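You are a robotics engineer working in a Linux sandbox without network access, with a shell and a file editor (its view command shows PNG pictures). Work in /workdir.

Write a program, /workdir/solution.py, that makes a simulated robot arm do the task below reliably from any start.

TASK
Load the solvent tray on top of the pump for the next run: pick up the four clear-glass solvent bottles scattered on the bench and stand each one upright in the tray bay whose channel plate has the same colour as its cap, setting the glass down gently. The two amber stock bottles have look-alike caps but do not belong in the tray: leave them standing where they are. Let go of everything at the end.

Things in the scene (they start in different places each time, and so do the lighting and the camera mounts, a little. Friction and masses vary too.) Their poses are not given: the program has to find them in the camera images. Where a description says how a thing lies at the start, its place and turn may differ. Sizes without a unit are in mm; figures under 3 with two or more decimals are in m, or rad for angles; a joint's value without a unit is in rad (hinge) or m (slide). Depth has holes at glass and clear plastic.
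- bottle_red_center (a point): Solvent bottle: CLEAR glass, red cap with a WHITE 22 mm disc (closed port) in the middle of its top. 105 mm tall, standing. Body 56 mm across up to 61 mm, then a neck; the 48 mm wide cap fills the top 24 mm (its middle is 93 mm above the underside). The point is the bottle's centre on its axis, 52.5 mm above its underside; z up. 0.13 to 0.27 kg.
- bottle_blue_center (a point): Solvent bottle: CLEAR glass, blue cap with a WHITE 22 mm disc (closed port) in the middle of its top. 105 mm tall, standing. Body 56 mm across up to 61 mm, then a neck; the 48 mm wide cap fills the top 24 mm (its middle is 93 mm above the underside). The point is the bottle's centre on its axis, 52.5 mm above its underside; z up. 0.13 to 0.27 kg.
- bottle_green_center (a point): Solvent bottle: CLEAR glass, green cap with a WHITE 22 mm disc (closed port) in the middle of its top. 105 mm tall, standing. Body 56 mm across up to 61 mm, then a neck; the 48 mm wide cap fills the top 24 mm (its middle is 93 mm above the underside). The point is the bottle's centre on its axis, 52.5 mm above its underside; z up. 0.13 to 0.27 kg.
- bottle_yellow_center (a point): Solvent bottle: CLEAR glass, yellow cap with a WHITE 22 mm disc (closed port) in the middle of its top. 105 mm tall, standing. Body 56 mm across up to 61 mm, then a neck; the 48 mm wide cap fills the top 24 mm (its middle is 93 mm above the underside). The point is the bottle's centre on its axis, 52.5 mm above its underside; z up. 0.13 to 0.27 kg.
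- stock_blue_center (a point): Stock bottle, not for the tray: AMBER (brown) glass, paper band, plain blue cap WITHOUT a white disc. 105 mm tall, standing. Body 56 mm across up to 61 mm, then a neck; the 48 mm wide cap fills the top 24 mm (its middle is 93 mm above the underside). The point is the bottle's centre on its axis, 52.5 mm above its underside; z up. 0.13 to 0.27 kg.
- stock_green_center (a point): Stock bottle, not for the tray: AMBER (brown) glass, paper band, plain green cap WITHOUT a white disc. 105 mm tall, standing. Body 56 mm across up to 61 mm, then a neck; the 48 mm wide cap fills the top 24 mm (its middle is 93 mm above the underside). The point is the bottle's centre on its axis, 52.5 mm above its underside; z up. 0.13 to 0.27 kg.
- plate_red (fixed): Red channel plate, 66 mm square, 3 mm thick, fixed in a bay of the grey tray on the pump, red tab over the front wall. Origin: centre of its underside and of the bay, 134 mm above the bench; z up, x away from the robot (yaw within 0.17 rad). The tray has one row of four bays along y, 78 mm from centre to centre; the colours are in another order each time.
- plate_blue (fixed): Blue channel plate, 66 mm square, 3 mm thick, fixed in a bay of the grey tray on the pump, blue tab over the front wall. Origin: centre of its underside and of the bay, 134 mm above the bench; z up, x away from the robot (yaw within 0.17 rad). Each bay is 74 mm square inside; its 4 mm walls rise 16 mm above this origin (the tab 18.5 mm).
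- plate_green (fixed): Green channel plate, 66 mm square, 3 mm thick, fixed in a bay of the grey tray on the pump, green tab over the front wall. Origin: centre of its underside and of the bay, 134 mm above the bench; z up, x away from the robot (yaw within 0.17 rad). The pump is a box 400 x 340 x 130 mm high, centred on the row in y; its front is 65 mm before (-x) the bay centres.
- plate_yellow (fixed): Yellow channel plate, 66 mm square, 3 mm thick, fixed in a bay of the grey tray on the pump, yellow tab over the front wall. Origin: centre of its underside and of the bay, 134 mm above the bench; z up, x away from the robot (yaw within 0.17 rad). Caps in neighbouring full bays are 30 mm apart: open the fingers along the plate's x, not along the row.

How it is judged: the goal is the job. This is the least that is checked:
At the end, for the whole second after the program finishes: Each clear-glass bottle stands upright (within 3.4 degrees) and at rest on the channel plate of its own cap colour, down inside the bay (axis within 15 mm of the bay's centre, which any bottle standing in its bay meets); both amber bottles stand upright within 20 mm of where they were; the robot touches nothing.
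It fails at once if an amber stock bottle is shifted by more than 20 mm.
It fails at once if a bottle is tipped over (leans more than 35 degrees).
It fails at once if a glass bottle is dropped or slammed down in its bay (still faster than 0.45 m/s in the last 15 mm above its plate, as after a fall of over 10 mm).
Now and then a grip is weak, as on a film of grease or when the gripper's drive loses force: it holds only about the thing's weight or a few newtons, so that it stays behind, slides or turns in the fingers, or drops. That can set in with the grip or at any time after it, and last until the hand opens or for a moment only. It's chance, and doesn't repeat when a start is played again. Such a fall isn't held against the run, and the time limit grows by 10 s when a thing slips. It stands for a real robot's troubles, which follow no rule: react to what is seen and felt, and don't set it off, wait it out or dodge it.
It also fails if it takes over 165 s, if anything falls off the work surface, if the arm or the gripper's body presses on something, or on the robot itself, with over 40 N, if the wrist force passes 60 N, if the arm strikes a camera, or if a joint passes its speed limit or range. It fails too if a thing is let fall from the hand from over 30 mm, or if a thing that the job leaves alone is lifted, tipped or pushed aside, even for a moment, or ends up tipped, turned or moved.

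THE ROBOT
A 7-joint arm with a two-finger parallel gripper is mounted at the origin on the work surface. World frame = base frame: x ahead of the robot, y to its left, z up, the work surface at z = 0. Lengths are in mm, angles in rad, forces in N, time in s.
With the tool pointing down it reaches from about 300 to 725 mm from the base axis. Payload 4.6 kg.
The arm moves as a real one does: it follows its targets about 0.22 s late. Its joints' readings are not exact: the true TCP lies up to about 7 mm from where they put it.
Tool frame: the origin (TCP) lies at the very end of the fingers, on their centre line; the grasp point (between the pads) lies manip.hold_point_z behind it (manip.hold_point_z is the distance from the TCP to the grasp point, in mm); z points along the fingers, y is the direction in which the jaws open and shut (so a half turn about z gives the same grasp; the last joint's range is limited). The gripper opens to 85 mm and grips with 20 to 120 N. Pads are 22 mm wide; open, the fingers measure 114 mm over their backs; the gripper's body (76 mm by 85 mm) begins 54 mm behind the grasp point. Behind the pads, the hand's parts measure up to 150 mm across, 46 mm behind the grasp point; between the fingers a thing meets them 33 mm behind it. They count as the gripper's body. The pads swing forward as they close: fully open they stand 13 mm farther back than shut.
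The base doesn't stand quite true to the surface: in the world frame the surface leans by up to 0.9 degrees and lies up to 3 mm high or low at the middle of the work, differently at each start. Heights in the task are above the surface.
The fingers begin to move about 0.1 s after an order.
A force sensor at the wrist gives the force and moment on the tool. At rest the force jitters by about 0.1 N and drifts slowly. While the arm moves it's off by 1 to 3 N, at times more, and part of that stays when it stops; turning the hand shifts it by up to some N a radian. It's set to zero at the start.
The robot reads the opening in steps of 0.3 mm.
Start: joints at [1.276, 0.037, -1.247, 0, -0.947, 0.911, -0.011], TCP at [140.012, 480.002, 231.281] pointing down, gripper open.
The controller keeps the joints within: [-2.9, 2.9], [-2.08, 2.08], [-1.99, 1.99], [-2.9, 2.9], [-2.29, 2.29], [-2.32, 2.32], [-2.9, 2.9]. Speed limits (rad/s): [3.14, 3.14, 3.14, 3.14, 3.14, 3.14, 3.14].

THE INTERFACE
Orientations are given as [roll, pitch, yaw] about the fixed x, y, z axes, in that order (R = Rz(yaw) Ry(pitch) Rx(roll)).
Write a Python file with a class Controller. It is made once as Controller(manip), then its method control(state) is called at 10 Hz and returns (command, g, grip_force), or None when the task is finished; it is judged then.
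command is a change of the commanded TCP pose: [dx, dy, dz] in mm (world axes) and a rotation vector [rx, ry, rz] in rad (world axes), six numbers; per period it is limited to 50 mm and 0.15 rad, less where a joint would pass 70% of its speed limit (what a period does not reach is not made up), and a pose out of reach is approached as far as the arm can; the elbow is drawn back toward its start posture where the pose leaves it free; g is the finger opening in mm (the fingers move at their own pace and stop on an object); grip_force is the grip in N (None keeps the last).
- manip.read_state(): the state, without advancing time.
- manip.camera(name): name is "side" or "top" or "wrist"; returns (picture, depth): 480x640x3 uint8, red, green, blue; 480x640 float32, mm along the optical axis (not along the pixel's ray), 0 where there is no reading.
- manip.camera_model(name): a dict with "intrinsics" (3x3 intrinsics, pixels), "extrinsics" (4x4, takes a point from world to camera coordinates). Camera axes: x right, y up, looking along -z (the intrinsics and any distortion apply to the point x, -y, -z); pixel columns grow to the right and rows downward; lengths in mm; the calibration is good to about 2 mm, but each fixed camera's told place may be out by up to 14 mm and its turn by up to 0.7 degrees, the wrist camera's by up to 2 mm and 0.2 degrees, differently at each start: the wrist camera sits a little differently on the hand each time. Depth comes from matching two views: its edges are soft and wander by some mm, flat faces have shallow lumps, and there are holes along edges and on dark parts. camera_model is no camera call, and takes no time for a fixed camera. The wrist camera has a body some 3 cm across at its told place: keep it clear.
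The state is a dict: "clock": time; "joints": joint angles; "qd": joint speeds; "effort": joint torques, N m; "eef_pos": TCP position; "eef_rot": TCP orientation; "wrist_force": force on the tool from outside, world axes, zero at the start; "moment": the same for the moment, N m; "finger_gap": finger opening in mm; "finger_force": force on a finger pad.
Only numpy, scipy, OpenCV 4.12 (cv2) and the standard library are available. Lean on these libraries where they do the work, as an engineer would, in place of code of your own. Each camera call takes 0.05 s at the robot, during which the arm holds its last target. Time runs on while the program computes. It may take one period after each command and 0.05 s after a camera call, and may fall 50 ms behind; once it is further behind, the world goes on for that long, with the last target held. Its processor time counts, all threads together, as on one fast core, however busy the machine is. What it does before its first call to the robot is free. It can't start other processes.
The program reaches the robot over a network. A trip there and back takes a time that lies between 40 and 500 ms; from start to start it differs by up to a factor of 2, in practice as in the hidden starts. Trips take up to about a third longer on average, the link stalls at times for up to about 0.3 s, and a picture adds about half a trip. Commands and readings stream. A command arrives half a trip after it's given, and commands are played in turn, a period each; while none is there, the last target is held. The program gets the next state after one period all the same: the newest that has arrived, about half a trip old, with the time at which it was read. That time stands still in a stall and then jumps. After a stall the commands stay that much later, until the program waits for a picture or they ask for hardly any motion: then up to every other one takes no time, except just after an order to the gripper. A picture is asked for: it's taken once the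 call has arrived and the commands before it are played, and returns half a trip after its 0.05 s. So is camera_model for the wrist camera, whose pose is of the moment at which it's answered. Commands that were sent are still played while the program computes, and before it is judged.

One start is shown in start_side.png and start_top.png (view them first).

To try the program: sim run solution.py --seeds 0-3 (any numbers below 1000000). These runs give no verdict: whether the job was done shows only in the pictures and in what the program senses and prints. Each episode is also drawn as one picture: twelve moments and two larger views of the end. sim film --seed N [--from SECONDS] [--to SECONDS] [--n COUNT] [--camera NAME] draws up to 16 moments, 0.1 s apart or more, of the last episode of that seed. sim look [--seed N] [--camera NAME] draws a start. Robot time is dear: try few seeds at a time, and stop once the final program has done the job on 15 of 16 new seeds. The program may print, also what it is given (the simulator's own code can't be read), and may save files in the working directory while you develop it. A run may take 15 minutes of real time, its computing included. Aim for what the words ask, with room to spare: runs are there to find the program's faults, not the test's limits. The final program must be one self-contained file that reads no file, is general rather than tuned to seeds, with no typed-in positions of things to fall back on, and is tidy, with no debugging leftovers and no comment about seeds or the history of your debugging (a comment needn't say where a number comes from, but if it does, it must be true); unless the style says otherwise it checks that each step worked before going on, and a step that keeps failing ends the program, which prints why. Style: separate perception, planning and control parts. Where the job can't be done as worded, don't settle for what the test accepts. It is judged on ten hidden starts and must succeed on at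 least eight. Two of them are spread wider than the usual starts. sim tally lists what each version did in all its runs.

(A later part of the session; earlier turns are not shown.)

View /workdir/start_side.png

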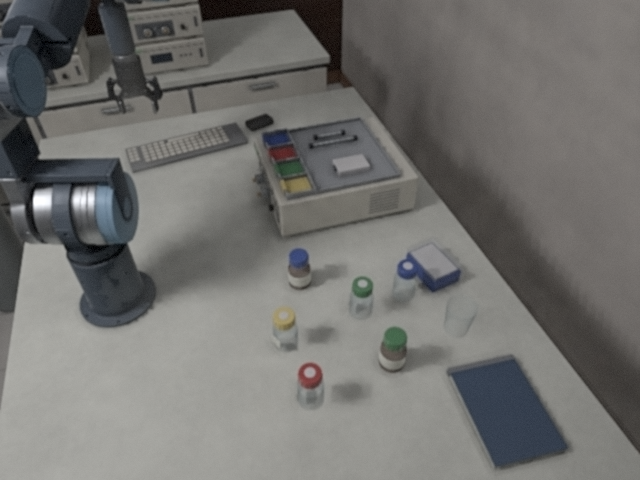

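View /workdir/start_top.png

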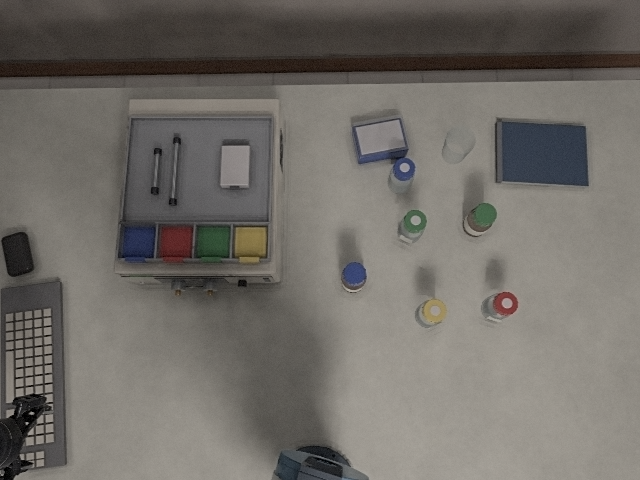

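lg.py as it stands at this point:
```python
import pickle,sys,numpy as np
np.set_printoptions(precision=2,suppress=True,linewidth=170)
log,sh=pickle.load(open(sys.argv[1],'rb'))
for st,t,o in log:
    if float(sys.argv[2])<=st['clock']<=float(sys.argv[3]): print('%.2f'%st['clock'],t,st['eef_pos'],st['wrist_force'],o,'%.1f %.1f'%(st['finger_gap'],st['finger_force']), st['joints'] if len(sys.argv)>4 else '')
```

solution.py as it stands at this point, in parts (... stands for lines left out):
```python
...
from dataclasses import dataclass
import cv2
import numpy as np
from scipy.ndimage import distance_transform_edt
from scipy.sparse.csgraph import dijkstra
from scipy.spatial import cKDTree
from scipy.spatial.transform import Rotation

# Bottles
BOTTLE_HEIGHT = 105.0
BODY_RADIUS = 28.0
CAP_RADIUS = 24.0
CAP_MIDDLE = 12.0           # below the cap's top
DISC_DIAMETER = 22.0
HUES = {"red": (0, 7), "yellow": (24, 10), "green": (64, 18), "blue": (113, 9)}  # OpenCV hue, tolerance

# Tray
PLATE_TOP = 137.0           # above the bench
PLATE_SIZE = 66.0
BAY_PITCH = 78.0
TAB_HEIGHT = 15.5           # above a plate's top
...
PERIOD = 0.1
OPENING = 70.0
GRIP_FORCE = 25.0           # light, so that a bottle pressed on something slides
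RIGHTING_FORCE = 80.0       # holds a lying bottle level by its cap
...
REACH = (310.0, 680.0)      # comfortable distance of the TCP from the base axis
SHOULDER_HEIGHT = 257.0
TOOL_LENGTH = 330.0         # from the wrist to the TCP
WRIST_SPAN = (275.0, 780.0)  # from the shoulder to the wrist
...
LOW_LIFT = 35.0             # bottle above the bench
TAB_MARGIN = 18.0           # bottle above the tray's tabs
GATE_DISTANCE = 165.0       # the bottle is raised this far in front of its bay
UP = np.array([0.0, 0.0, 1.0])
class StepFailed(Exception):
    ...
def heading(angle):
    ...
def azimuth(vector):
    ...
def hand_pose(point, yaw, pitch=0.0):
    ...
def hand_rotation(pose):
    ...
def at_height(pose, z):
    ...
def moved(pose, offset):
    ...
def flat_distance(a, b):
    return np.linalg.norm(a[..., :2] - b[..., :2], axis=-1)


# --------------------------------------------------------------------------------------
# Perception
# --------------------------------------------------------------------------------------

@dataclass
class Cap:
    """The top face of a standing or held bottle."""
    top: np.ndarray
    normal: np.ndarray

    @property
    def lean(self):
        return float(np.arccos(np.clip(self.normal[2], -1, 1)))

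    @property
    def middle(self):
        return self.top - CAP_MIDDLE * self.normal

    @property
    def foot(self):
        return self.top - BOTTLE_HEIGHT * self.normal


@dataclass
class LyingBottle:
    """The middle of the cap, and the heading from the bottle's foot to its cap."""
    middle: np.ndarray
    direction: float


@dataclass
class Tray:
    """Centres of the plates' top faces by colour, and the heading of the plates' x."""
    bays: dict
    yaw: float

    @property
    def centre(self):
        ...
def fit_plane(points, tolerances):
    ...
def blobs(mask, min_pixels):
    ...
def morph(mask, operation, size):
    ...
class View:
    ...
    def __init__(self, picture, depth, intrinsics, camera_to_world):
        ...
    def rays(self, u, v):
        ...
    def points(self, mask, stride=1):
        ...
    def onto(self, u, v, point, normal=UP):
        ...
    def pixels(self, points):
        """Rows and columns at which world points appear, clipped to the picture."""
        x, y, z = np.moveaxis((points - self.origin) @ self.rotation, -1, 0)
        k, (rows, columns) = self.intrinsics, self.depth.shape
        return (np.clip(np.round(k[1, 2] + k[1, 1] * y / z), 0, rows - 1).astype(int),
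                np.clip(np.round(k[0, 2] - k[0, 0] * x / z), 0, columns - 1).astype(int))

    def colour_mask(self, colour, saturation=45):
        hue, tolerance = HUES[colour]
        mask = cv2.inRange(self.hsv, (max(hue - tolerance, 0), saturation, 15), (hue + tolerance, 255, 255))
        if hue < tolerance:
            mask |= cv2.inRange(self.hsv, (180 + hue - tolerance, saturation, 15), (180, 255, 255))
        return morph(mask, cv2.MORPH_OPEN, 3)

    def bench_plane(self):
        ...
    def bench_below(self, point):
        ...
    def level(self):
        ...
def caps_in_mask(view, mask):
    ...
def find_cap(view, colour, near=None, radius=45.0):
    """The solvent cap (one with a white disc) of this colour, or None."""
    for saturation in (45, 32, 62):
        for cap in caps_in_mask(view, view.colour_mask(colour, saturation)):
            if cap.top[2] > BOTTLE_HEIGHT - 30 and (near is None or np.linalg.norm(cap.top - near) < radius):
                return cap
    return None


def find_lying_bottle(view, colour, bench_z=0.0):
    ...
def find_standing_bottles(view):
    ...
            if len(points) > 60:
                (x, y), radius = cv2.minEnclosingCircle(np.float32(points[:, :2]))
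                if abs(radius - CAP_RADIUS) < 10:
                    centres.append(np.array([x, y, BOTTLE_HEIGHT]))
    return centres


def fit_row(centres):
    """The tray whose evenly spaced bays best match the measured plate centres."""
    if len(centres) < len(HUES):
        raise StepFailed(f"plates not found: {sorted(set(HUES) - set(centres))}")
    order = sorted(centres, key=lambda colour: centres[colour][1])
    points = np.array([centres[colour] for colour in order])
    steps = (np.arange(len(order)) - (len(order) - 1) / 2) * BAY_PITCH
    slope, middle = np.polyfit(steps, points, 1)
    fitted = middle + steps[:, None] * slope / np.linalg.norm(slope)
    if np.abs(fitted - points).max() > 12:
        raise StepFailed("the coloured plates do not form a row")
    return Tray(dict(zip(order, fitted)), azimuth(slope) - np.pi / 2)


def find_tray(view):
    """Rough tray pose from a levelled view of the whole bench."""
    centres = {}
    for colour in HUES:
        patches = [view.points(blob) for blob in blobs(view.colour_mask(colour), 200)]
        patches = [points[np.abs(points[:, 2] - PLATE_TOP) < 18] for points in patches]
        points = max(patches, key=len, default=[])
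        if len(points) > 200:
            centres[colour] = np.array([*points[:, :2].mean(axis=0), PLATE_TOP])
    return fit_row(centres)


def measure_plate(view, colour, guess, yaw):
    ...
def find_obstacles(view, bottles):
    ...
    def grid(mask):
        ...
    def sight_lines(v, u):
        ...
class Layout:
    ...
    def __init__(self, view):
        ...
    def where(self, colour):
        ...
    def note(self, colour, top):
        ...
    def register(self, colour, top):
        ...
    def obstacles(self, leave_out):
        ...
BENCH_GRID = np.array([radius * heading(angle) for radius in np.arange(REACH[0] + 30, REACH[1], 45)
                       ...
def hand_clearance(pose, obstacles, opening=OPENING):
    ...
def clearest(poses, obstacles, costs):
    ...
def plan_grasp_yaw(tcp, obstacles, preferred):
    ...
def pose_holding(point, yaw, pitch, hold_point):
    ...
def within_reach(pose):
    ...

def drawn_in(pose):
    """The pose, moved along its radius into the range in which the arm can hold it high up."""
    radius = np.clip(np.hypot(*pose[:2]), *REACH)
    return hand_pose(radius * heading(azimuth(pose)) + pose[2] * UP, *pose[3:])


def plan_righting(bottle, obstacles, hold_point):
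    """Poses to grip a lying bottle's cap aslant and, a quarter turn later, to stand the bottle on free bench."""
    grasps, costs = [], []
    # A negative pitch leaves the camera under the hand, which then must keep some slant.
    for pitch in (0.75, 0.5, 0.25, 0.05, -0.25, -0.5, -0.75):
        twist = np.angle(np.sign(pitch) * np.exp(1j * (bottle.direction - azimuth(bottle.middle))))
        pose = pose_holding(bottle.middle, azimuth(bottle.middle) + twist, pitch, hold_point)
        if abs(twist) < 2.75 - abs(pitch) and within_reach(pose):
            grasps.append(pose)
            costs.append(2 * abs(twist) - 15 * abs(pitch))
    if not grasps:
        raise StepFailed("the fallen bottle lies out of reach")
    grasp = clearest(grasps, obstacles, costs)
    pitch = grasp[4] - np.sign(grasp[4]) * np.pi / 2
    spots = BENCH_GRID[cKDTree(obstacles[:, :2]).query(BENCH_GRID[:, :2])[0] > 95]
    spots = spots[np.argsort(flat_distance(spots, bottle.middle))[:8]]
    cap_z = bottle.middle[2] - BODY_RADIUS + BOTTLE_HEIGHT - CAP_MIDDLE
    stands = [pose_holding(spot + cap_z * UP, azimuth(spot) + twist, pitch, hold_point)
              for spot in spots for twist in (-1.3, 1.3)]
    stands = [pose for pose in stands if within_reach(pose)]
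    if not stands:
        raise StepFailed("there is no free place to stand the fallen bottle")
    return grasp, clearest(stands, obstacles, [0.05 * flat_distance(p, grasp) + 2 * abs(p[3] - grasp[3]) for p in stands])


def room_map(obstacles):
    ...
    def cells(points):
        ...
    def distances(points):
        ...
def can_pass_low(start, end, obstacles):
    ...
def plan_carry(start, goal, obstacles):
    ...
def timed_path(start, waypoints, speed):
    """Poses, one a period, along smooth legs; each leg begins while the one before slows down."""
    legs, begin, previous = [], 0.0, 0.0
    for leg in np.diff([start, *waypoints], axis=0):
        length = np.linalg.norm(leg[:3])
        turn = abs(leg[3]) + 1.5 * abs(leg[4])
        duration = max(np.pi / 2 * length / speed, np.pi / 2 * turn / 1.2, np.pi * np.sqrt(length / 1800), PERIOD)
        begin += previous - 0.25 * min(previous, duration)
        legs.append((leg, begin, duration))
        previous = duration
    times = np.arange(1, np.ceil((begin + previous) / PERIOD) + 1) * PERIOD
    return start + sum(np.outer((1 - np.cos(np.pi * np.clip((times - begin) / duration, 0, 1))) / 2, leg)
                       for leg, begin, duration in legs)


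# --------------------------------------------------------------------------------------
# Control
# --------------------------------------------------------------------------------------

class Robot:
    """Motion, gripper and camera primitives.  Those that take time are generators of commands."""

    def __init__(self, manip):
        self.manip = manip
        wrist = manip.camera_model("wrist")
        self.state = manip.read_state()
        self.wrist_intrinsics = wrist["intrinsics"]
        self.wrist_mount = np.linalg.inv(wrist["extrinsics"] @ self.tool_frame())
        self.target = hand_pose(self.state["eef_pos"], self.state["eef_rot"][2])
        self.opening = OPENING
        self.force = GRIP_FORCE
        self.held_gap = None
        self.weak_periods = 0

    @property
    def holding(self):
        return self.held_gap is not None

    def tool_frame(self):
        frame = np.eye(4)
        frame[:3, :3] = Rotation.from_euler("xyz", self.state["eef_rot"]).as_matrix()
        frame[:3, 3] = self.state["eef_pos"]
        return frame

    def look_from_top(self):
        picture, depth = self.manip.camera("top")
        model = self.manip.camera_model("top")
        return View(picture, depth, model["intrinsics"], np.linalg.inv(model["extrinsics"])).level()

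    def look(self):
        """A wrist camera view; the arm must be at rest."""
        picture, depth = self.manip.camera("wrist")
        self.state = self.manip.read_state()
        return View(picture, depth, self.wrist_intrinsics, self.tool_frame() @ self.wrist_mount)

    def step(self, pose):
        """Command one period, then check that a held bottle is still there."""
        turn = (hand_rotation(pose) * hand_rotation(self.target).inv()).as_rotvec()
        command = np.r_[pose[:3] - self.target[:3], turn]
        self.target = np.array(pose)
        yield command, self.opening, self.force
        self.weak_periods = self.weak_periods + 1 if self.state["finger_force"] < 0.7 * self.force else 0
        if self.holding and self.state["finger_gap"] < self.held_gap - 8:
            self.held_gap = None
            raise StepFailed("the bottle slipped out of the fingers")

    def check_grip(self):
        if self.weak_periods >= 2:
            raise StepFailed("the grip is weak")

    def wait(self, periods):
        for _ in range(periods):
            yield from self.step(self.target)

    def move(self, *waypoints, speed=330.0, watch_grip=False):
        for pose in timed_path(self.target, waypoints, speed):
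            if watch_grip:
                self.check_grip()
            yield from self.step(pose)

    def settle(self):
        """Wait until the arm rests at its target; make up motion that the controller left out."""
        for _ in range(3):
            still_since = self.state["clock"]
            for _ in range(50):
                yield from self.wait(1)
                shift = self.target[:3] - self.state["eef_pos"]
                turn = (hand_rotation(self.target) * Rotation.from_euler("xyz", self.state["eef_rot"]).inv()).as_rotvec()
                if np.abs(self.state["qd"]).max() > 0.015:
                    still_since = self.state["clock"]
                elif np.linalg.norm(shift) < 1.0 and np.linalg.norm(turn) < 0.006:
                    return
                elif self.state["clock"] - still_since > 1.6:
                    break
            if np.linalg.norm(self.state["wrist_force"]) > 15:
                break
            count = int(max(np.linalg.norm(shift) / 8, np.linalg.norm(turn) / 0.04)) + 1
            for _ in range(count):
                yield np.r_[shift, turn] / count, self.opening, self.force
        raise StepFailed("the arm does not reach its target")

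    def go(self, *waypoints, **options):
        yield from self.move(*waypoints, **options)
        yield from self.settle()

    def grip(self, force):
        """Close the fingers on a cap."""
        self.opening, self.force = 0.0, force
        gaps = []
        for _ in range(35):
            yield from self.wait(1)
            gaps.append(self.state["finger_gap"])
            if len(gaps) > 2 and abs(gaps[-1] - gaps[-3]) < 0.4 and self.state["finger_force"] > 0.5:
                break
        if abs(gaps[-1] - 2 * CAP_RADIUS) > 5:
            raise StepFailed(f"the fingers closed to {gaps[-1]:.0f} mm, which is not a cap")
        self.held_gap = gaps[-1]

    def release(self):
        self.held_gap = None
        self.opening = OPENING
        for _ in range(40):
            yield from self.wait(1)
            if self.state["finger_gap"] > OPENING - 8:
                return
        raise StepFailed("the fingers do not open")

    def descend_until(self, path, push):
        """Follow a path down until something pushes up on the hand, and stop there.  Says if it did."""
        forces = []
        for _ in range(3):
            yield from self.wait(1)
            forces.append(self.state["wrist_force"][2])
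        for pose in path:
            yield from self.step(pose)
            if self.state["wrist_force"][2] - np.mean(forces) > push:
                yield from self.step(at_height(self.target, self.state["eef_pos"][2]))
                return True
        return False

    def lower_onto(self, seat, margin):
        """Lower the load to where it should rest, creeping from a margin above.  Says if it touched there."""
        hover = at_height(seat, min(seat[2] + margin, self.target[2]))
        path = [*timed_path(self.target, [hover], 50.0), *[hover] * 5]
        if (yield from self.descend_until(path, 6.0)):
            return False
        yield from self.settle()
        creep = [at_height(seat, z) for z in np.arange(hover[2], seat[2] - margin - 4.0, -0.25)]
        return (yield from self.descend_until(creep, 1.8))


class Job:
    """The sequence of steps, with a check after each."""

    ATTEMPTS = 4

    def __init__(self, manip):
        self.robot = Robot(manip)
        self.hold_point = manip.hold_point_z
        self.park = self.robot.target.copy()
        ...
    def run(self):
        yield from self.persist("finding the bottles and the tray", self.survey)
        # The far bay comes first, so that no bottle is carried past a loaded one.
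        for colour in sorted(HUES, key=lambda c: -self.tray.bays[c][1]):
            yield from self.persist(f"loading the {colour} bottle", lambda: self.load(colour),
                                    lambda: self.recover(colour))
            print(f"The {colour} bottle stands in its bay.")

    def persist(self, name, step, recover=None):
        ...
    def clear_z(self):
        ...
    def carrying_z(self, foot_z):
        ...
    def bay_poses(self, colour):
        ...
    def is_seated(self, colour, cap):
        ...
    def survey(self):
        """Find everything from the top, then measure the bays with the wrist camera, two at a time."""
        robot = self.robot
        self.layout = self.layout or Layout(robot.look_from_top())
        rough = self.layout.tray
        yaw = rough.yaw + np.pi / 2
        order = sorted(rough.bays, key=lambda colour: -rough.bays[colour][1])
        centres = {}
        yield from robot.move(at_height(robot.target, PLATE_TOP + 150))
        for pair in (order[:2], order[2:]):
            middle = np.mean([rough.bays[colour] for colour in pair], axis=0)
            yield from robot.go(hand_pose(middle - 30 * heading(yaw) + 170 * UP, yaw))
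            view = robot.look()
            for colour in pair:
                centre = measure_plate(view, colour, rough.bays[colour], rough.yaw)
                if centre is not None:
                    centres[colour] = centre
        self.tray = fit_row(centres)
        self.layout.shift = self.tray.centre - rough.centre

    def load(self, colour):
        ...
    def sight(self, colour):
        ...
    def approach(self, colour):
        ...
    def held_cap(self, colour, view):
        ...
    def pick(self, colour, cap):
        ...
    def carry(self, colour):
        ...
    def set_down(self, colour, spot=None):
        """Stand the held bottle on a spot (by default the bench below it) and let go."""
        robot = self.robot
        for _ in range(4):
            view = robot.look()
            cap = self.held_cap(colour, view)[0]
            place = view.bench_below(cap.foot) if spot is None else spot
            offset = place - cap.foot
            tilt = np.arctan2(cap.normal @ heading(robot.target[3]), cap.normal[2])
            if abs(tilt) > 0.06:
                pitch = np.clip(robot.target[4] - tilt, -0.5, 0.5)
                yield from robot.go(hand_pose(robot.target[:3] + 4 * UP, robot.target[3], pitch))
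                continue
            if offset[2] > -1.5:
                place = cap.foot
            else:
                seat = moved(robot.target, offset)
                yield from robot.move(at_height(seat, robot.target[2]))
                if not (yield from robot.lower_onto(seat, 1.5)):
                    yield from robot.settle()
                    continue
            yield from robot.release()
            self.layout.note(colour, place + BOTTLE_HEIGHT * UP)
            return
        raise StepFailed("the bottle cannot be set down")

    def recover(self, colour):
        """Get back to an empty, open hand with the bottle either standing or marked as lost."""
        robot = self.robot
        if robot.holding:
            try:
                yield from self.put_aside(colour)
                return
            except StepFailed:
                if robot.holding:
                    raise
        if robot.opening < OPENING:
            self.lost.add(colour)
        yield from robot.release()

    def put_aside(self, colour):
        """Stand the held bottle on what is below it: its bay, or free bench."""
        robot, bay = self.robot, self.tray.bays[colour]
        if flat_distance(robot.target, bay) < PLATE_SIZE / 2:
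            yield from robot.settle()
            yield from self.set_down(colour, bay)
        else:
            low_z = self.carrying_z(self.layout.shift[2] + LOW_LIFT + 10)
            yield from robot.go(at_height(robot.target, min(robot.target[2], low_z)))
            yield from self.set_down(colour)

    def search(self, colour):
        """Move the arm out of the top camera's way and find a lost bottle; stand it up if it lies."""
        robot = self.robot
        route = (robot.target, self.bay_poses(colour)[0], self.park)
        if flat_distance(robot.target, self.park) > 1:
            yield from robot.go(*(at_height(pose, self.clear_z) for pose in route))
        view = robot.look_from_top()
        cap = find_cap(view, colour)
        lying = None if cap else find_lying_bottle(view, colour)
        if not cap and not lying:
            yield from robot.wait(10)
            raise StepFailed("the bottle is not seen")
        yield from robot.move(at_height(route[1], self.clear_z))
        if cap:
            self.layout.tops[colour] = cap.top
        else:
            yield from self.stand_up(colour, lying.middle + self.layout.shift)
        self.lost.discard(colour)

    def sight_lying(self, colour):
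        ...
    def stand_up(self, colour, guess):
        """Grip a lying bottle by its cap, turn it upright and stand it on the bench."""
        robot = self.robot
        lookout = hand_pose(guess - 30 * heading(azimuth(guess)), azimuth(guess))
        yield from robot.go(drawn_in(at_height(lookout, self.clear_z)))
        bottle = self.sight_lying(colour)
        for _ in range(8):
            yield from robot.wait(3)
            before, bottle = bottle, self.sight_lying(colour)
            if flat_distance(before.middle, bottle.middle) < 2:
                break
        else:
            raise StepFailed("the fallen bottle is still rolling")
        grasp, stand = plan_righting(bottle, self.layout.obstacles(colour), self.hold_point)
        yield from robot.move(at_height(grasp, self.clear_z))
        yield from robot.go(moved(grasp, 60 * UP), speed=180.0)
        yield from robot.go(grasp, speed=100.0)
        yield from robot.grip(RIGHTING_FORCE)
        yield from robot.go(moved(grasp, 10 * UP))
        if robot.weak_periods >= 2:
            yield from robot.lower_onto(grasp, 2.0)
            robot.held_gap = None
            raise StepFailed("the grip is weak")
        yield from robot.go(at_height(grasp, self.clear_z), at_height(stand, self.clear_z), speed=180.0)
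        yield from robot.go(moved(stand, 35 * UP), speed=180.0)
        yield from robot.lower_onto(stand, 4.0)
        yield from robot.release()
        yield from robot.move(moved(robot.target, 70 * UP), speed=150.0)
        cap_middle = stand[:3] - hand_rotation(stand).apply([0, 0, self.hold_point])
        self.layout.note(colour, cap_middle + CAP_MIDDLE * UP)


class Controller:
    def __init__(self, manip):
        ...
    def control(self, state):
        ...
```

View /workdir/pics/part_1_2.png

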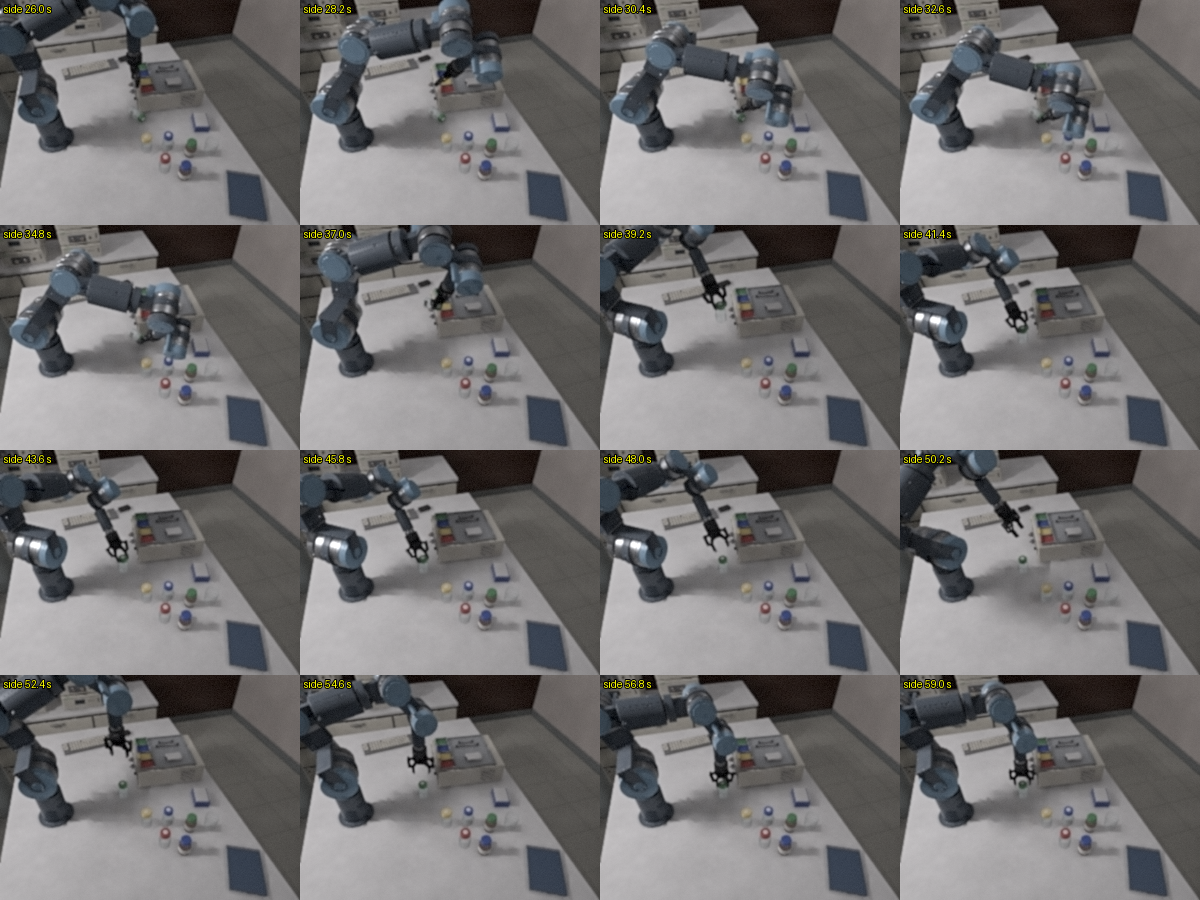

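```bash
cd /workdir; python3 - <<'E'
s=open('solution.py').read()
def rep(a,b):
    global s
    assert s.count(a)==1,a
    s=s.replace(a,b)
a=s.index('def fit_row'); b=s.index('def find_tray')
s=s[:a]+'''def fit_row(order, centres):
    """The tray, with its colours in this order along y, that best matches the measured plate centres."""
    seen = [i for i, colour in enumerate(order) if colour in centres]
    if len(seen) < len(HUES) - 1 or len(order) < len(HUES):
        raise StepFailed(f"plates not found: {sorted(set(HUES) - set(centres))}")
    points = np.array([centres[order[i]] for i in seen])
    steps = np.arange(len(order)) * BAY_PITCH
    slope = np.polyfit(steps[seen], points, 1)[0]
    fitted = points.mean(axis=0) + np.outer(steps - steps[seen].mean(), slope / np.linalg.norm(slope))
    if np.abs(fitted[seen] - points).max() > 12:
        raise StepFailed("the coloured plates do not form a row")
    return Tray(dict(zip(order, fitted)), azimuth(slope) - np.pi / 2)


'''+s[b:]
rep("PLATE_TOP])\n    return fit_row(centres)","PLATE_TOP])\n    return fit_row(sorted(centres, key=lambda colour: centres[colour][1]), centres)")
rep('''        order = sorted(rough.bays, key=lambda colour: -rough.bays[colour][1])
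''','''        order = list(rough.bays)
''')
rep("for pair in (order[:2], order[2:]):","for pair in (order[2:], order[:2]):")
rep("self.tray = fit_row(centres)","self.tray = fit_row(order, centres)")
rep("for colour in sorted(HUES, key=lambda c: -self.tray.bays[c][1]):","for colour in reversed(self.tray.bays):")
rep('"""Centres of the plates\' top faces by colour, and the heading of the plates\' x."""','"""Centres of the plates\' top faces by colour, in order along y, and the heading of the plates\' x."""')
rep("ATTEMPTS = 4","ATTEMPTS = 5")
rep('''            robot.held_gap = None
            raise StepFailed("the grip is weak")''','''            yield from robot.release()
            raise StepFailed("the grip is weak")''')
a=s.index('    def recover'); b=s.index('    def search')
s=s[:a]+'''    def recover(self, colour):
        """Get back to an empty, open hand, with the bottle either standing or marked as lost."""
        robot = self.robot
        if robot.holding and colour in self.lost:
            raise StepFailed("the fallen bottle is in the hand but cannot be stood up")
        if robot.holding:
            try:
                yield from self.put_aside(colour)
            except StepFailed:
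                if robot.holding:
                    raise
        if robot.opening < OPENING:
            self.lost.add(colour)
            yield from robot.release()
        yield from robot.move(at_height(robot.target, min(robot.target[2] + 50, self.clear_z)))

    def put_aside(self, colour):
        """Stand the held bottle in its bay if it is above it, otherwise on free bench."""
        robot, bay = self.robot, self.tray.bays[colour]
        if flat_distance(robot.target, bay) < PLATE_SIZE / 2:
            yield from robot.settle()
            yield from self.set_down(colour, bay)
            return
        obstacles = self.layout.obstacles(colour)
        low_z = self.carrying_z(self.layout.shift[2] + LOW_LIFT + 10)
        if robot.target[2] > low_z + BOTTLE_HEIGHT and flat_distance(obstacles, robot.target).min() < BODY_RADIUS + 12:
            spot = free_spots(obstacles, robot.target)[0]
            yield from robot.move(hand_pose(spot + robot.target[2] * UP, robot.target[3]), speed=250.0)
        yield from robot.go(at_height(robot.target, min(robot.target[2], low_z)))
        yield from self.set_down(colour)

'''+s[b:]
rep('''    spots = BENCH_GRID[cKDTree(obstacles[:, :2]).query(BENCH_GRID[:, :2])[0] > 95]
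    spots = spots[np.argsort(flat_distance(spots, bottle.middle))[:8]]
''','')
rep("for spot in spots for twist","for spot in free_spots(obstacles, bottle.middle)[:8] for twist")
rep('''def plan_righting''','''def free_spots(obstacles, near):
    """Places on the bench with room for a bottle and the hand, nearest first."""
    spots = BENCH_GRID[cKDTree(obstacles[:, :2]).query(BENCH_GRID[:, :2])[0] > 95]
    return spots[np.argsort(flat_distance(spots, near))]


def plan_righting''')
rep('''    return grasp, clearest(stands, obstacles, [0.05 * flat_distance(p, grasp) + 2 * abs(p[3] - grasp[3]) for p in stands])''','''    costs = [0.05 * flat_distance(pose, grasp) + 2 * abs(pose[3] - grasp[3]) for pose in stands]
    return grasp, clearest(stands, obstacles, costs)''')
rep('''                turn = (hand_rotation(self.target) * Rotation.from_euler("xyz", self.state["eef_rot"]).inv()).as_rotvec()
''','''                actual = Rotation.from_euler("xyz", self.state["eef_rot"])
                turn = (hand_rotation(self.target) * actual.inv()).as_rotvec()
''')
open('solution.py','w').write(s)
E
mkdir -p lk; for s in $(seq 100 159); do p=$(sim look --seed $s --camera top | awk '{print $2}'); mv $p lk/$s.png; done
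cat > off3.py <<'E'
import pickle,glob,numpy as np
from solution import *
log,sh=pickle.load(open(glob.glob('d/probe*')[0],'rb')); cm=sh[0][3]; T=np.linalg.inv(cm['extrinsics'])
bad=0;rs=[]
for f in sorted(glob.glob('lk/*.png')):
    im=cv2.imread(f)[...,::-1].copy(); v=View(im,np.ones((480,640),'f4'),cm['intrinsics'],T)
    vv,uu=np.mgrid[:480,:640]; v.depth=(105-v.origin[2])/v.rays(uu,vv)[...,2]
    n=[[len(list(caps_in_mask(v,v.colour_mask(c,s)))) for c in HUES] for s in (45,32,62)]
    st=len(find_standing_bottles(v))
    if n[0]!=[1]*4 or max(map(max,n))>1 or st!=6: print(f,n,st)
    else: rs+=[find_cap(v,c).top for c in HUES]
rs=np.array(rs); r=np.hypot(rs[:,0],rs[:,1]); print(len(rs)/4,rs.min(0),rs.max(0),r.min(),r.max())
E
python3 off3.py
```

```text
lk/100.png [[1, 1, 1, 1], [1, 1, 1, 1], [1, 1, 0, 1]] 7
lk/101.png [[1, 1, 1, 1], [1, 1, 1, 1], [1, 1, 1, 1]] 7
lk/102.png [[1, 1, 1, 1], [1, 1, 1, 1], [1, 1, 0, 1]] 15
lk/104.png [[1, 1, 1, 1], [1, 1, 1, 1], [1, 1, 1, 1]] 7
lk/105.png [[1, 1, 1, 1], [1, 1, 1, 1], [1, 1, 1, 1]] 7
lk/106.png [[1, 1, 1, 1], [1, 1, 1, 1], [1, 1, 1, 1]] 15
lk/108.png [[1, 1, 1, 1], [1, 1, 1, 0], [1, 1, 0, 1]] 24
lk/109.png [[1, 1, 1, 1], [1, 1, 1, 1], [1, 1, 1, 1]] 7
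lk/110.png [[1, 1, 1, 1], [1, 1, 1, 1], [1, 1, 1, 1]] 8
lk/112.png [[1, 1, 1, 1], [1, 1, 1, 1], [1, 1, 1, 1]] 9
lk/113.png [[1, 1, 1, 1], [1, 1, 1, 1], [1, 1, 0, 1]] 12
lk/114.png [[1, 1, 1, 1], [1, 1, 1, 1], [1, 1, 1, 1]] 19
lk/116.png [[1, 1, 0, 1], [1, 1, 1, 1], [1, 1, 0, 1]] 6
lk/118.png [[1, 1, 1, 1], [1, 1, 1, 1], [1, 1, 1, 1]] 8
lk/119.png [[1, 1, 1, 1], [1, 1, 1, 1], [1, 1, 1, 1]] 8
lk/123.png [[1, 1, 1, 1], [1, 1, 1, 1], [1, 1, 0, 1]] 35
lk/124.png [[1, 1, 1, 1], [1, 1, 1, 1], [1, 1, 1, 1]] 8
lk/125.png [[1, 1, 1, 1], [1, 1, 1, 1], [1, 1, 0, 1]] 7
lk/126.png [[1, 1, 1, 1], [1, 1, 1, 1], [1, 1, 0, 1]] 7
lk/130.png [[1, 1, 1, 1], [1, 1, 1, 1], [1, 1, 1, 1]] 7
lk/131.png [[1, 1, 1, 1], [1, 1, 1, 1], [1, 1, 1, 1]] 7
lk/133.png [[1, 1, 1, 1], [1, 1, 1, 1], [1, 1, 0, 1]] 7
lk/134.png [[1, 1, 1, 1], [1, 1, 1, 1], [1, 1, 0, 1]] 7
lk/136.png [[1, 1, 1, 1], [1, 1, 1, 1], [1, 1, 1, 1]] 8
lk/139.png [[1, 1, 1, 1], [1, 1, 1, 1], [1, 1, 1, 1]] 7
lk/140.png [[1, 1, 1, 1], [1, 1, 1, 1], [1, 1, 1, 1]] 7
lk/141.png [[1, 1, 1, 1], [1, 1, 1, 1], [1, 1, 1, 1]] 7
lk/142.png [[1, 1, 1, 1], [1, 1, 1, 1], [1, 1, 0, 1]] 7
lk/143.png [[1, 1, 1, 1], [1, 1, 1, 1], [1, 1, 1, 1]] 7
lk/145.png [[1, 1, 1, 1], [1, 1, 1, 1], [1, 1, 1, 1]] 8
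lk/147.png [[1, 1, 1, 1], [1, 1, 1, 1], [1, 1, 1, 1]] 9
lk/149.png [[1, 1, 1, 1], [1, 1, 1, 1], [1, 1, 1, 1]] 11
lk/153.png [[1, 1, 1, 1], [1, 1, 1, 1], [1, 1, 1, 1]] 8
lk/157.png [[1, 1, 1, 1], [1, 1, 1, 1], [1, 1, 1, 1]] 8
lk/159.png [[1, 1, 1, 1], [1, 1, 1, 1], [1, 1, 1, 1]] 7
25.0 [ 313.30955577 -467.35784223  105.        ] [722.98946529  14.91223005 105.        ] 397.15959410631604 723.1097733181055
```

```bash
cd /workdir; cat > off4.py <<'E'
import pickle,glob,numpy as np
from solution import *
log,sh=pickle.load(open(glob.glob('d/probe*')[0],'rb')); cm=sh[0][3]; T=np.linalg.inv(cm['extrinsics'])
S=(16,22,28,34,45,55,65); R=[];C=[]
for f in sorted(glob.glob('lk/*.png')):
    im=cv2.imread(f)[...,::-1].copy(); v=View(im,np.ones((480,640),'f4'),cm['intrinsics'],T)
    vv,uu=np.mgrid[:480,:640]; v.depth=(105-v.origin[2])/v.rays(uu,vv)[...,2]
    n=np.array([[len(list(caps_in_mask(v,v.colour_mask(c,s)))) for c in HUES] for s in S]); R.append(n)
    if n[5,2]==0: print(f,n[:,2]); C.append(im[...,::-1])
R=np.array(R); print((R==1).sum(0)); print((R>1).sum(0))
cv2.imwrite('m.png',np.hstack(C[:3]))
E
python3 off4.py
```

View /workdir/m.png

```text
lk/116.png [1 1 1 1 0 0 0]
lk/122.png [1 1 1 1 1 0 0]
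lk/125.png [1 1 1 1 1 0 0]
lk/138.png [1 1 1 1 1 0 0]
lk/144.png [1 1 1 1 1 0 0]
lk/146.png [1 1 1 1 1 0 0]
lk/151.png [1 1 1 1 1 0 0]
lk/158.png [1 1 1 1 1 0 0]
[[34 37 53  5]
 [57 57 59 22]
 [59 60 60 56]
 [60 60 60 60]
 [60 60 59 60]
 [60 60 52 60]
 [60 54 24 60]]
[[0 0 0 0]
 [0 0 0 0]
 [0 0 0 0]
 [0 0 0 0]
 [0 0 0 0]
 [0 0 0 0]
 [0 0 0 0]]
```

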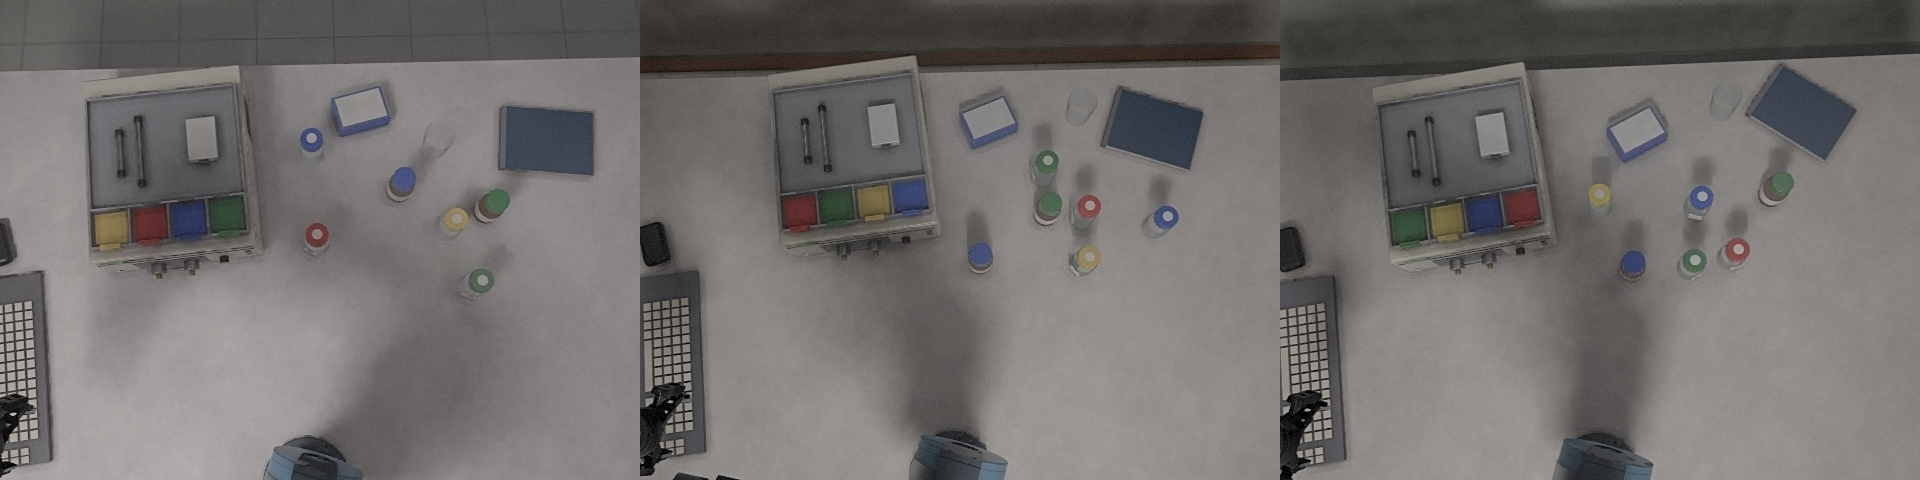

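```bash
cd /workdir; python3 - <<'E'
s=open('solution.py').read()
def rep(a,b):
    global s
    assert s.count(a)==1,a
    s=s.replace(a,b)
rep('''HUES = {"red": (0, 7), "yellow": (24, 10), "green": (64, 18), "blue": (113, 9)}  # OpenCV hue, tolerance''',
'''COLOURS = {                 # OpenCV hue, its tolerance, least saturation
    "red": (0, 7, 46), "yellow": (24, 10, 42), "green": (64, 18, 33), "blue": (113, 9, 50)}''')
rep('''colour, saturation=45):
        hue, tolerance = HUES[colour]
''','''colour, strictness=1.0):
        hue, tolerance, saturation = COLOURS[colour]
        saturation = round(saturation * strictness)
''')
rep('''    for saturation in (45, 32, 62):
        for cap in caps_in_mask(view, view.colour_mask(colour, saturation)):''','''    for strictness in (1.0, 0.7, 1.5):
        for cap in caps_in_mask(view, view.colour_mask(colour, strictness)):''')
s=s.replace('HUES','COLOURS')
open('solution.py','w').write(s)
E
cat > inj.txt <<'E'
_carry=Job.carry; _seen=[]
def _c(self,colour):
    r=self.robot; first=colour not in _seen
    if first: _seen.append(colour)
    k=len(_seen); bay=self.tray.bays[colour]; n=0
    for cmd in _carry(self,colour):
        d=flat_distance(r.target,bay)
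        if first and (n or (k==1 and r.target[1]>150) or (k==2 and d<0.5) or (k==3 and d<9)):
            n+=1; r.opening=49. if n<3 else 0.
        yield cmd
    if n:
        r.opening=0.; yield from r.wait(10)
Job.carry=_c
E
cat solution.py inj.txt rec.txt > dev.py; sim run dev.py --seeds 116 | cut -c1-260
```

```text
seed 116: ran (103.22 s, 0.38 s of it while the program computed)
  peaks (forces smoothed over 0.04 s; joint_speed as a share of its limit): {'wrist_N': 17.18, 'joint_speed': 0.35}
  printed:
      route [ 533. -329.] hand 36 [([333.0, 68.0], True), ([361.0, 368.0], True)]
    17.1 s, loading the yellow bottle: the grip is weak
      route [345. 182.] hand 52 [([361.0, 368.0], True)]
      seat yellow [-1.31 -0.61 -1.58] lean 0.022 t 40
    The yellow bottle stands in its bay.
      route [509. -34.] hand 83 [([338.0, 34.0], True), ([368.0, 290.0], True)]
    53.7 s, loading the red bottle: the bottle slipped out of the fingers
      seat red [ 0.63 -3.8  -1.38] lean 0.020 t 61
    The red bottle stands in its bay.
      route [720. -26.] hand 38 [([340.0, 0.0], True), ([375.0, 212.0], True)]
      seat blue [ 1.98 -0.42 -1.44] lean 0.025 t 82
    The blue bottle stands in its bay.
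      route [ 402. -372.] hand inf [([383.0, 135.0], True)]
      seat green [-1.19 -0.65 -1.18] lean 0.019 t 102
    The green bottle stands in its bay.
    saved /workdir/d/s18723221.pkl
seed 116 drawn, picture: /workdir/pics/film_22_116.png
1 run
```

```bash
cd /workdir; python3 lg.py d/s18723221.pkl 16.3 20 | awk 'NR%2'; echo;  python3 lg.py d/s18723221.pkl 72.5 79| awk 'NR%2'; python3 - <<'E'
import pickle,numpy as np
from scipy.spatial import cKDTree
log,_=pickle.load(open('/workdir/d/s18723221.pkl','rb'))
T=np.array([t[:3] for s,t,o in log]);P=np.array([s['eef_pos'] for s,t,o in log])
D=np.vstack([np.linspace(a,b,30) for a,b in zip(T,T[1:])]); d=cKDTree(D).query(P)[0]
h=np.array([o==0 for s,t,o in log]); print('dev held',d[h].max(),'low',d[h&(P[:,2]<125)].max(),'all',d.max())
F=np.array([s['wrist_force'] for s,t,o in log]); print([(round(log[i][0]['clock'],1),round(F[i,2])) for i in np.nonzero(F[:,2]>10)[0]])
E
```

View /workdir/pics/film_22_116.png

```text
16.38 [338.15 120.94 118.1    1.68   0.  ] [333.18  71.63 117.72] [-0.26 -0.28 -1.66] 0.0 47.3 23.6 
16.58 [342.08 163.6  118.1    1.68   0.  ] [335.22  88.2  118.19] [ 0.05 -0.18 -1.72] 49.0 47.3 23.6 
16.78 [346.56 212.15 118.1    1.67   0.  ] [338.27 117.8  118.29] [-0.11  1.   -1.43] 0.0 47.3 23.6 
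16.98 [351.1  261.29 118.1    1.67   0.  ] [342.44 158.09 118.49] [-0.67  1.01  0.86] 0.0 48.9 0.0 
17.18 [351.1  261.29 118.1    1.67   0.  ] [347.01 204.93 118.68] [-0.57  1.39  0.44] 70.0 38.2 0.0 
17.38 [351.1  261.29 118.1    1.67   0.  ] [350.76 247.   118.53] [0.63 1.9  0.11] 70.0 8.3 0.0 
17.58 [351.1  261.29 118.1    1.67   0.  ] [350.87 258.86 118.32] [0.08 0.73 0.14] 70.0 31.5 0.0 
17.78 [351.1  261.29 118.1    1.67   0.  ] [351.12 260.9  118.36] [-0.34  0.78  0.03] 70.0 61.1 0.0 
17.98 [351.1  261.29 134.04   1.67   0.  ] [351.16 261.31 118.34] [-0.08  0.87  0.06] 70.0 70.0 0.0 
18.18 [351.1  261.29 161.54   1.67   0.  ] [351.22 261.48 119.41] [-0.08  0.86 -0.55] 70.0 70.0 0.0 
18.38 [351.1  261.29 168.1    1.67   0.  ] [351.34 261.62 132.83] [ 0.54  0.82 -0.03] 70.0 70.0 0.0 
18.58 [351.1  261.29 185.16   1.67   0.  ] [351.59 261.8  156.58] [-0.85  0.81  0.37] 70.0 70.0 0.0 
18.78 [351.1  261.29 225.94   1.67   0.  ] [351.26 261.58 167.44] [-0.07  1.41 -0.48] 70.0 70.0 0.0 
18.98 [351.1  261.32 265.62   1.67   0.  ] [351.15 261.49 185.49] [ 0.29  1.12 -0.94] 70.0 70.0 0.0 
19.18 [352.77 279.46 280.16   1.67   0.  ] [351.64 261.84 221.88] [-0.46  0.34 -0.46] 70.0 70.0 0.0 
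19.38 [356.5  319.91 280.16   1.67   0.  ] [351.72 263.33 258.76] [-0.93  0.55  0.67] 70.0 70.0 0.0 
19.58 [359.48 357.16 280.16   1.66   0.  ] [352.75 279.43 276.83] [-0.72  0.22  0.46] 70.0 70.0 0.0 
19.78 [340.25 378.22 280.16   1.63   0.  ] [356.24 314.12 280.78] [-0.15  0.33 -0.06] 70.0 70.0 0.0 
19.98 [295.12 401.11 280.16   1.55   0.  ] [357.23 349.67 281.11] [-0.47  0.91 -0.5 ] 70.0 70.0 0.0 

72.57 [375.32 212.41 117.24   1.66   0.  ] [372.01 190.48 117.19] [-0.29  1.57 -2.25] 0.0 47.3 26.0 
72.76 [375.32 212.41 117.24   1.66   0.  ] [374.54 207.29 117.3 ] [-0.07  1.01 -2.01] 0.0 47.3 26.0 
72.97 [375.32 212.41 117.24   1.66   0.  ] [375.19 211.62 117.42] [-0.03  0.55 -2.04] 0.0 47.3 26.0 
73.39 [375.32 212.41 134.46   1.66   0.  ] [375.39 212.52 117.46] [ 0.02  0.51 -1.93] 0.0 47.3 26.0 
73.59 [375.32 212.41 177.37   1.66   0.  ] [375.59 212.67 118.62] [-0.22  0.48 -2.16] 0.0 47.3 26.0 
73.79 [375.32 212.41 224.19   1.66   0.  ] [375.55 212.67 135.11] [-0.5   0.78 -3.1 ] 0.0 47.3 26.0 
73.99 [375.32 212.41 251.14   1.66   0.  ] [376.13 213.   173.06] [ 1.06  1.09 -1.56] 0.0 47.3 26.0 
74.19 [379.07 212.76 252.89   1.66   0.  ] [376.46 213.17 216.95] [ 0.73  1.44 -1.31] 0.0 47.3 26.0 
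74.39 [406.99 215.35 252.89   1.66   0.  ] [376.17 213.02 244.7 ] [ 0.29  0.94 -1.45] 0.0 47.3 26.0 
74.59 [452.9  219.61 252.89   1.66   0.  ] [380.28 213.2  251.54] [-1.29  0.72 -1.73] 0.0 47.3 26.0 
74.79 [500.44 224.02 252.89   1.66   0.  ] [405.26 215.76 253.11] [-0.13  0.45 -1.29] 0.0 47.3 26.0 
74.99 [532.67 227.01 252.89   1.66   0.  ] [446.87 219.92 253.66] [ 0.64  0.54 -1.12] 49.0 47.3 26.0 
75.19 [539.62 227.65 252.89   1.66   0.  ] [492.13 224.13 253.57] [-0.27  0.43 -2.27] 0.0 47.3 26.0 
75.38 [539.62 227.65 252.89   1.66   0.  ] [524.01 226.8  253.03] [-0.21  1.45 -0.2 ] 0.0 48.9 0.0 
75.58 [539.62 227.65 252.89   1.66   0.  ] [536.57 227.66 253.05] [ 0.19  0.45 -0.9 ] 0.0 46.5 25.7 
75.79 [539.62 227.65 252.89   1.66   0.  ] [539.02 227.83 253.05] [ 0.02  0.72 -1.68] 0.0 46.5 25.9 
75.98 [539.62 227.65 252.89   1.66   0.  ] [539.5  227.84 253.12] [-0.12  0.85 -1.92] 0.0 46.5 25.9 
76.18 [539.62 227.65 252.89   1.66   0.  ] [539.63 227.82 253.11] [-0.2   0.73 -1.93] 0.0 46.5 25.9 
76.39 [539.62 227.65 252.89   1.66   0.  ] [539.7  227.83 253.13] [-0.31  0.92 -1.79] 0.0 46.5 25.9 
76.59 [539.62 227.65 252.89   1.66   0.  ] [539.74 227.84 253.17] [-0.06  0.6  -1.73] 0.0 46.5 25.9 
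76.79 [543.36 227.66 252.89   1.66   0.  ] [539.77 227.86 253.19] [-0.03  1.   -1.77] 0.0 46.5 25.9 
77.22 [547.85 227.67 252.89   1.66   0.  ] [539.82 227.85 253.22] [ 0.05  0.96 -1.47] 0.0 46.5 25.9 
77.42 [547.85 227.67 252.89   1.66   0.  ] [543.53 227.79 252.95] [-0.21  0.81 -1.99] 0.0 46.5 25.9 
77.62 [547.85 227.67 250.73   1.66   0.  ] [547.07 227.78 252.94] [ 0.08  0.66 -1.85] 0.0 46.5 25.9 
77.82 [547.85 227.67 242.45   1.66   0.  ] [547.76 227.82 253.06] [-0.32  0.83 -1.67] 0.0 46.5 25.9 
78.02 [547.85 227.67 242.11   1.66   0.  ] [548.04 227.89 250.31] [-0.07  0.83 -1.87] 0.0 46.5 25.9 
78.22 [547.85 227.67 242.11   1.66   0.  ] [548.18 227.95 244.46] [-0.11  1.23 -2.06] 0.0 46.5 25.9 
78.42 [547.85 227.67 242.11   1.66   0.  ] [548.09 227.91 242.76] [-0.16  0.58 -1.92] 0.0 46.5 25.9 
78.62 [547.85 227.67 242.11   1.66   0.  ] [548.01 227.87 242.44] [ 0.04  0.65 -1.68] 0.0 46.5 25.9 
78.81 [547.85 227.67 242.11   1.66   0.  ] [547.96 227.85 242.37] [-0.23  0.67 -1.84] 0.0 46.5 25.9 
dev held 2.018547529128184 low 2.018547529128184 all 5.180279663709741
[(27.2, 17), (27.3, 17), (27.4, 17), (27.5, 17), (27.6, 17), (38.2, 10), (45.8, 15), (45.9, 15), (46.0, 15), (46.1, 14), (46.2, 15), (87.9, 15), (88.0, 13), (88.1, 14), (88.2, 14), (88.3, 14)]
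```

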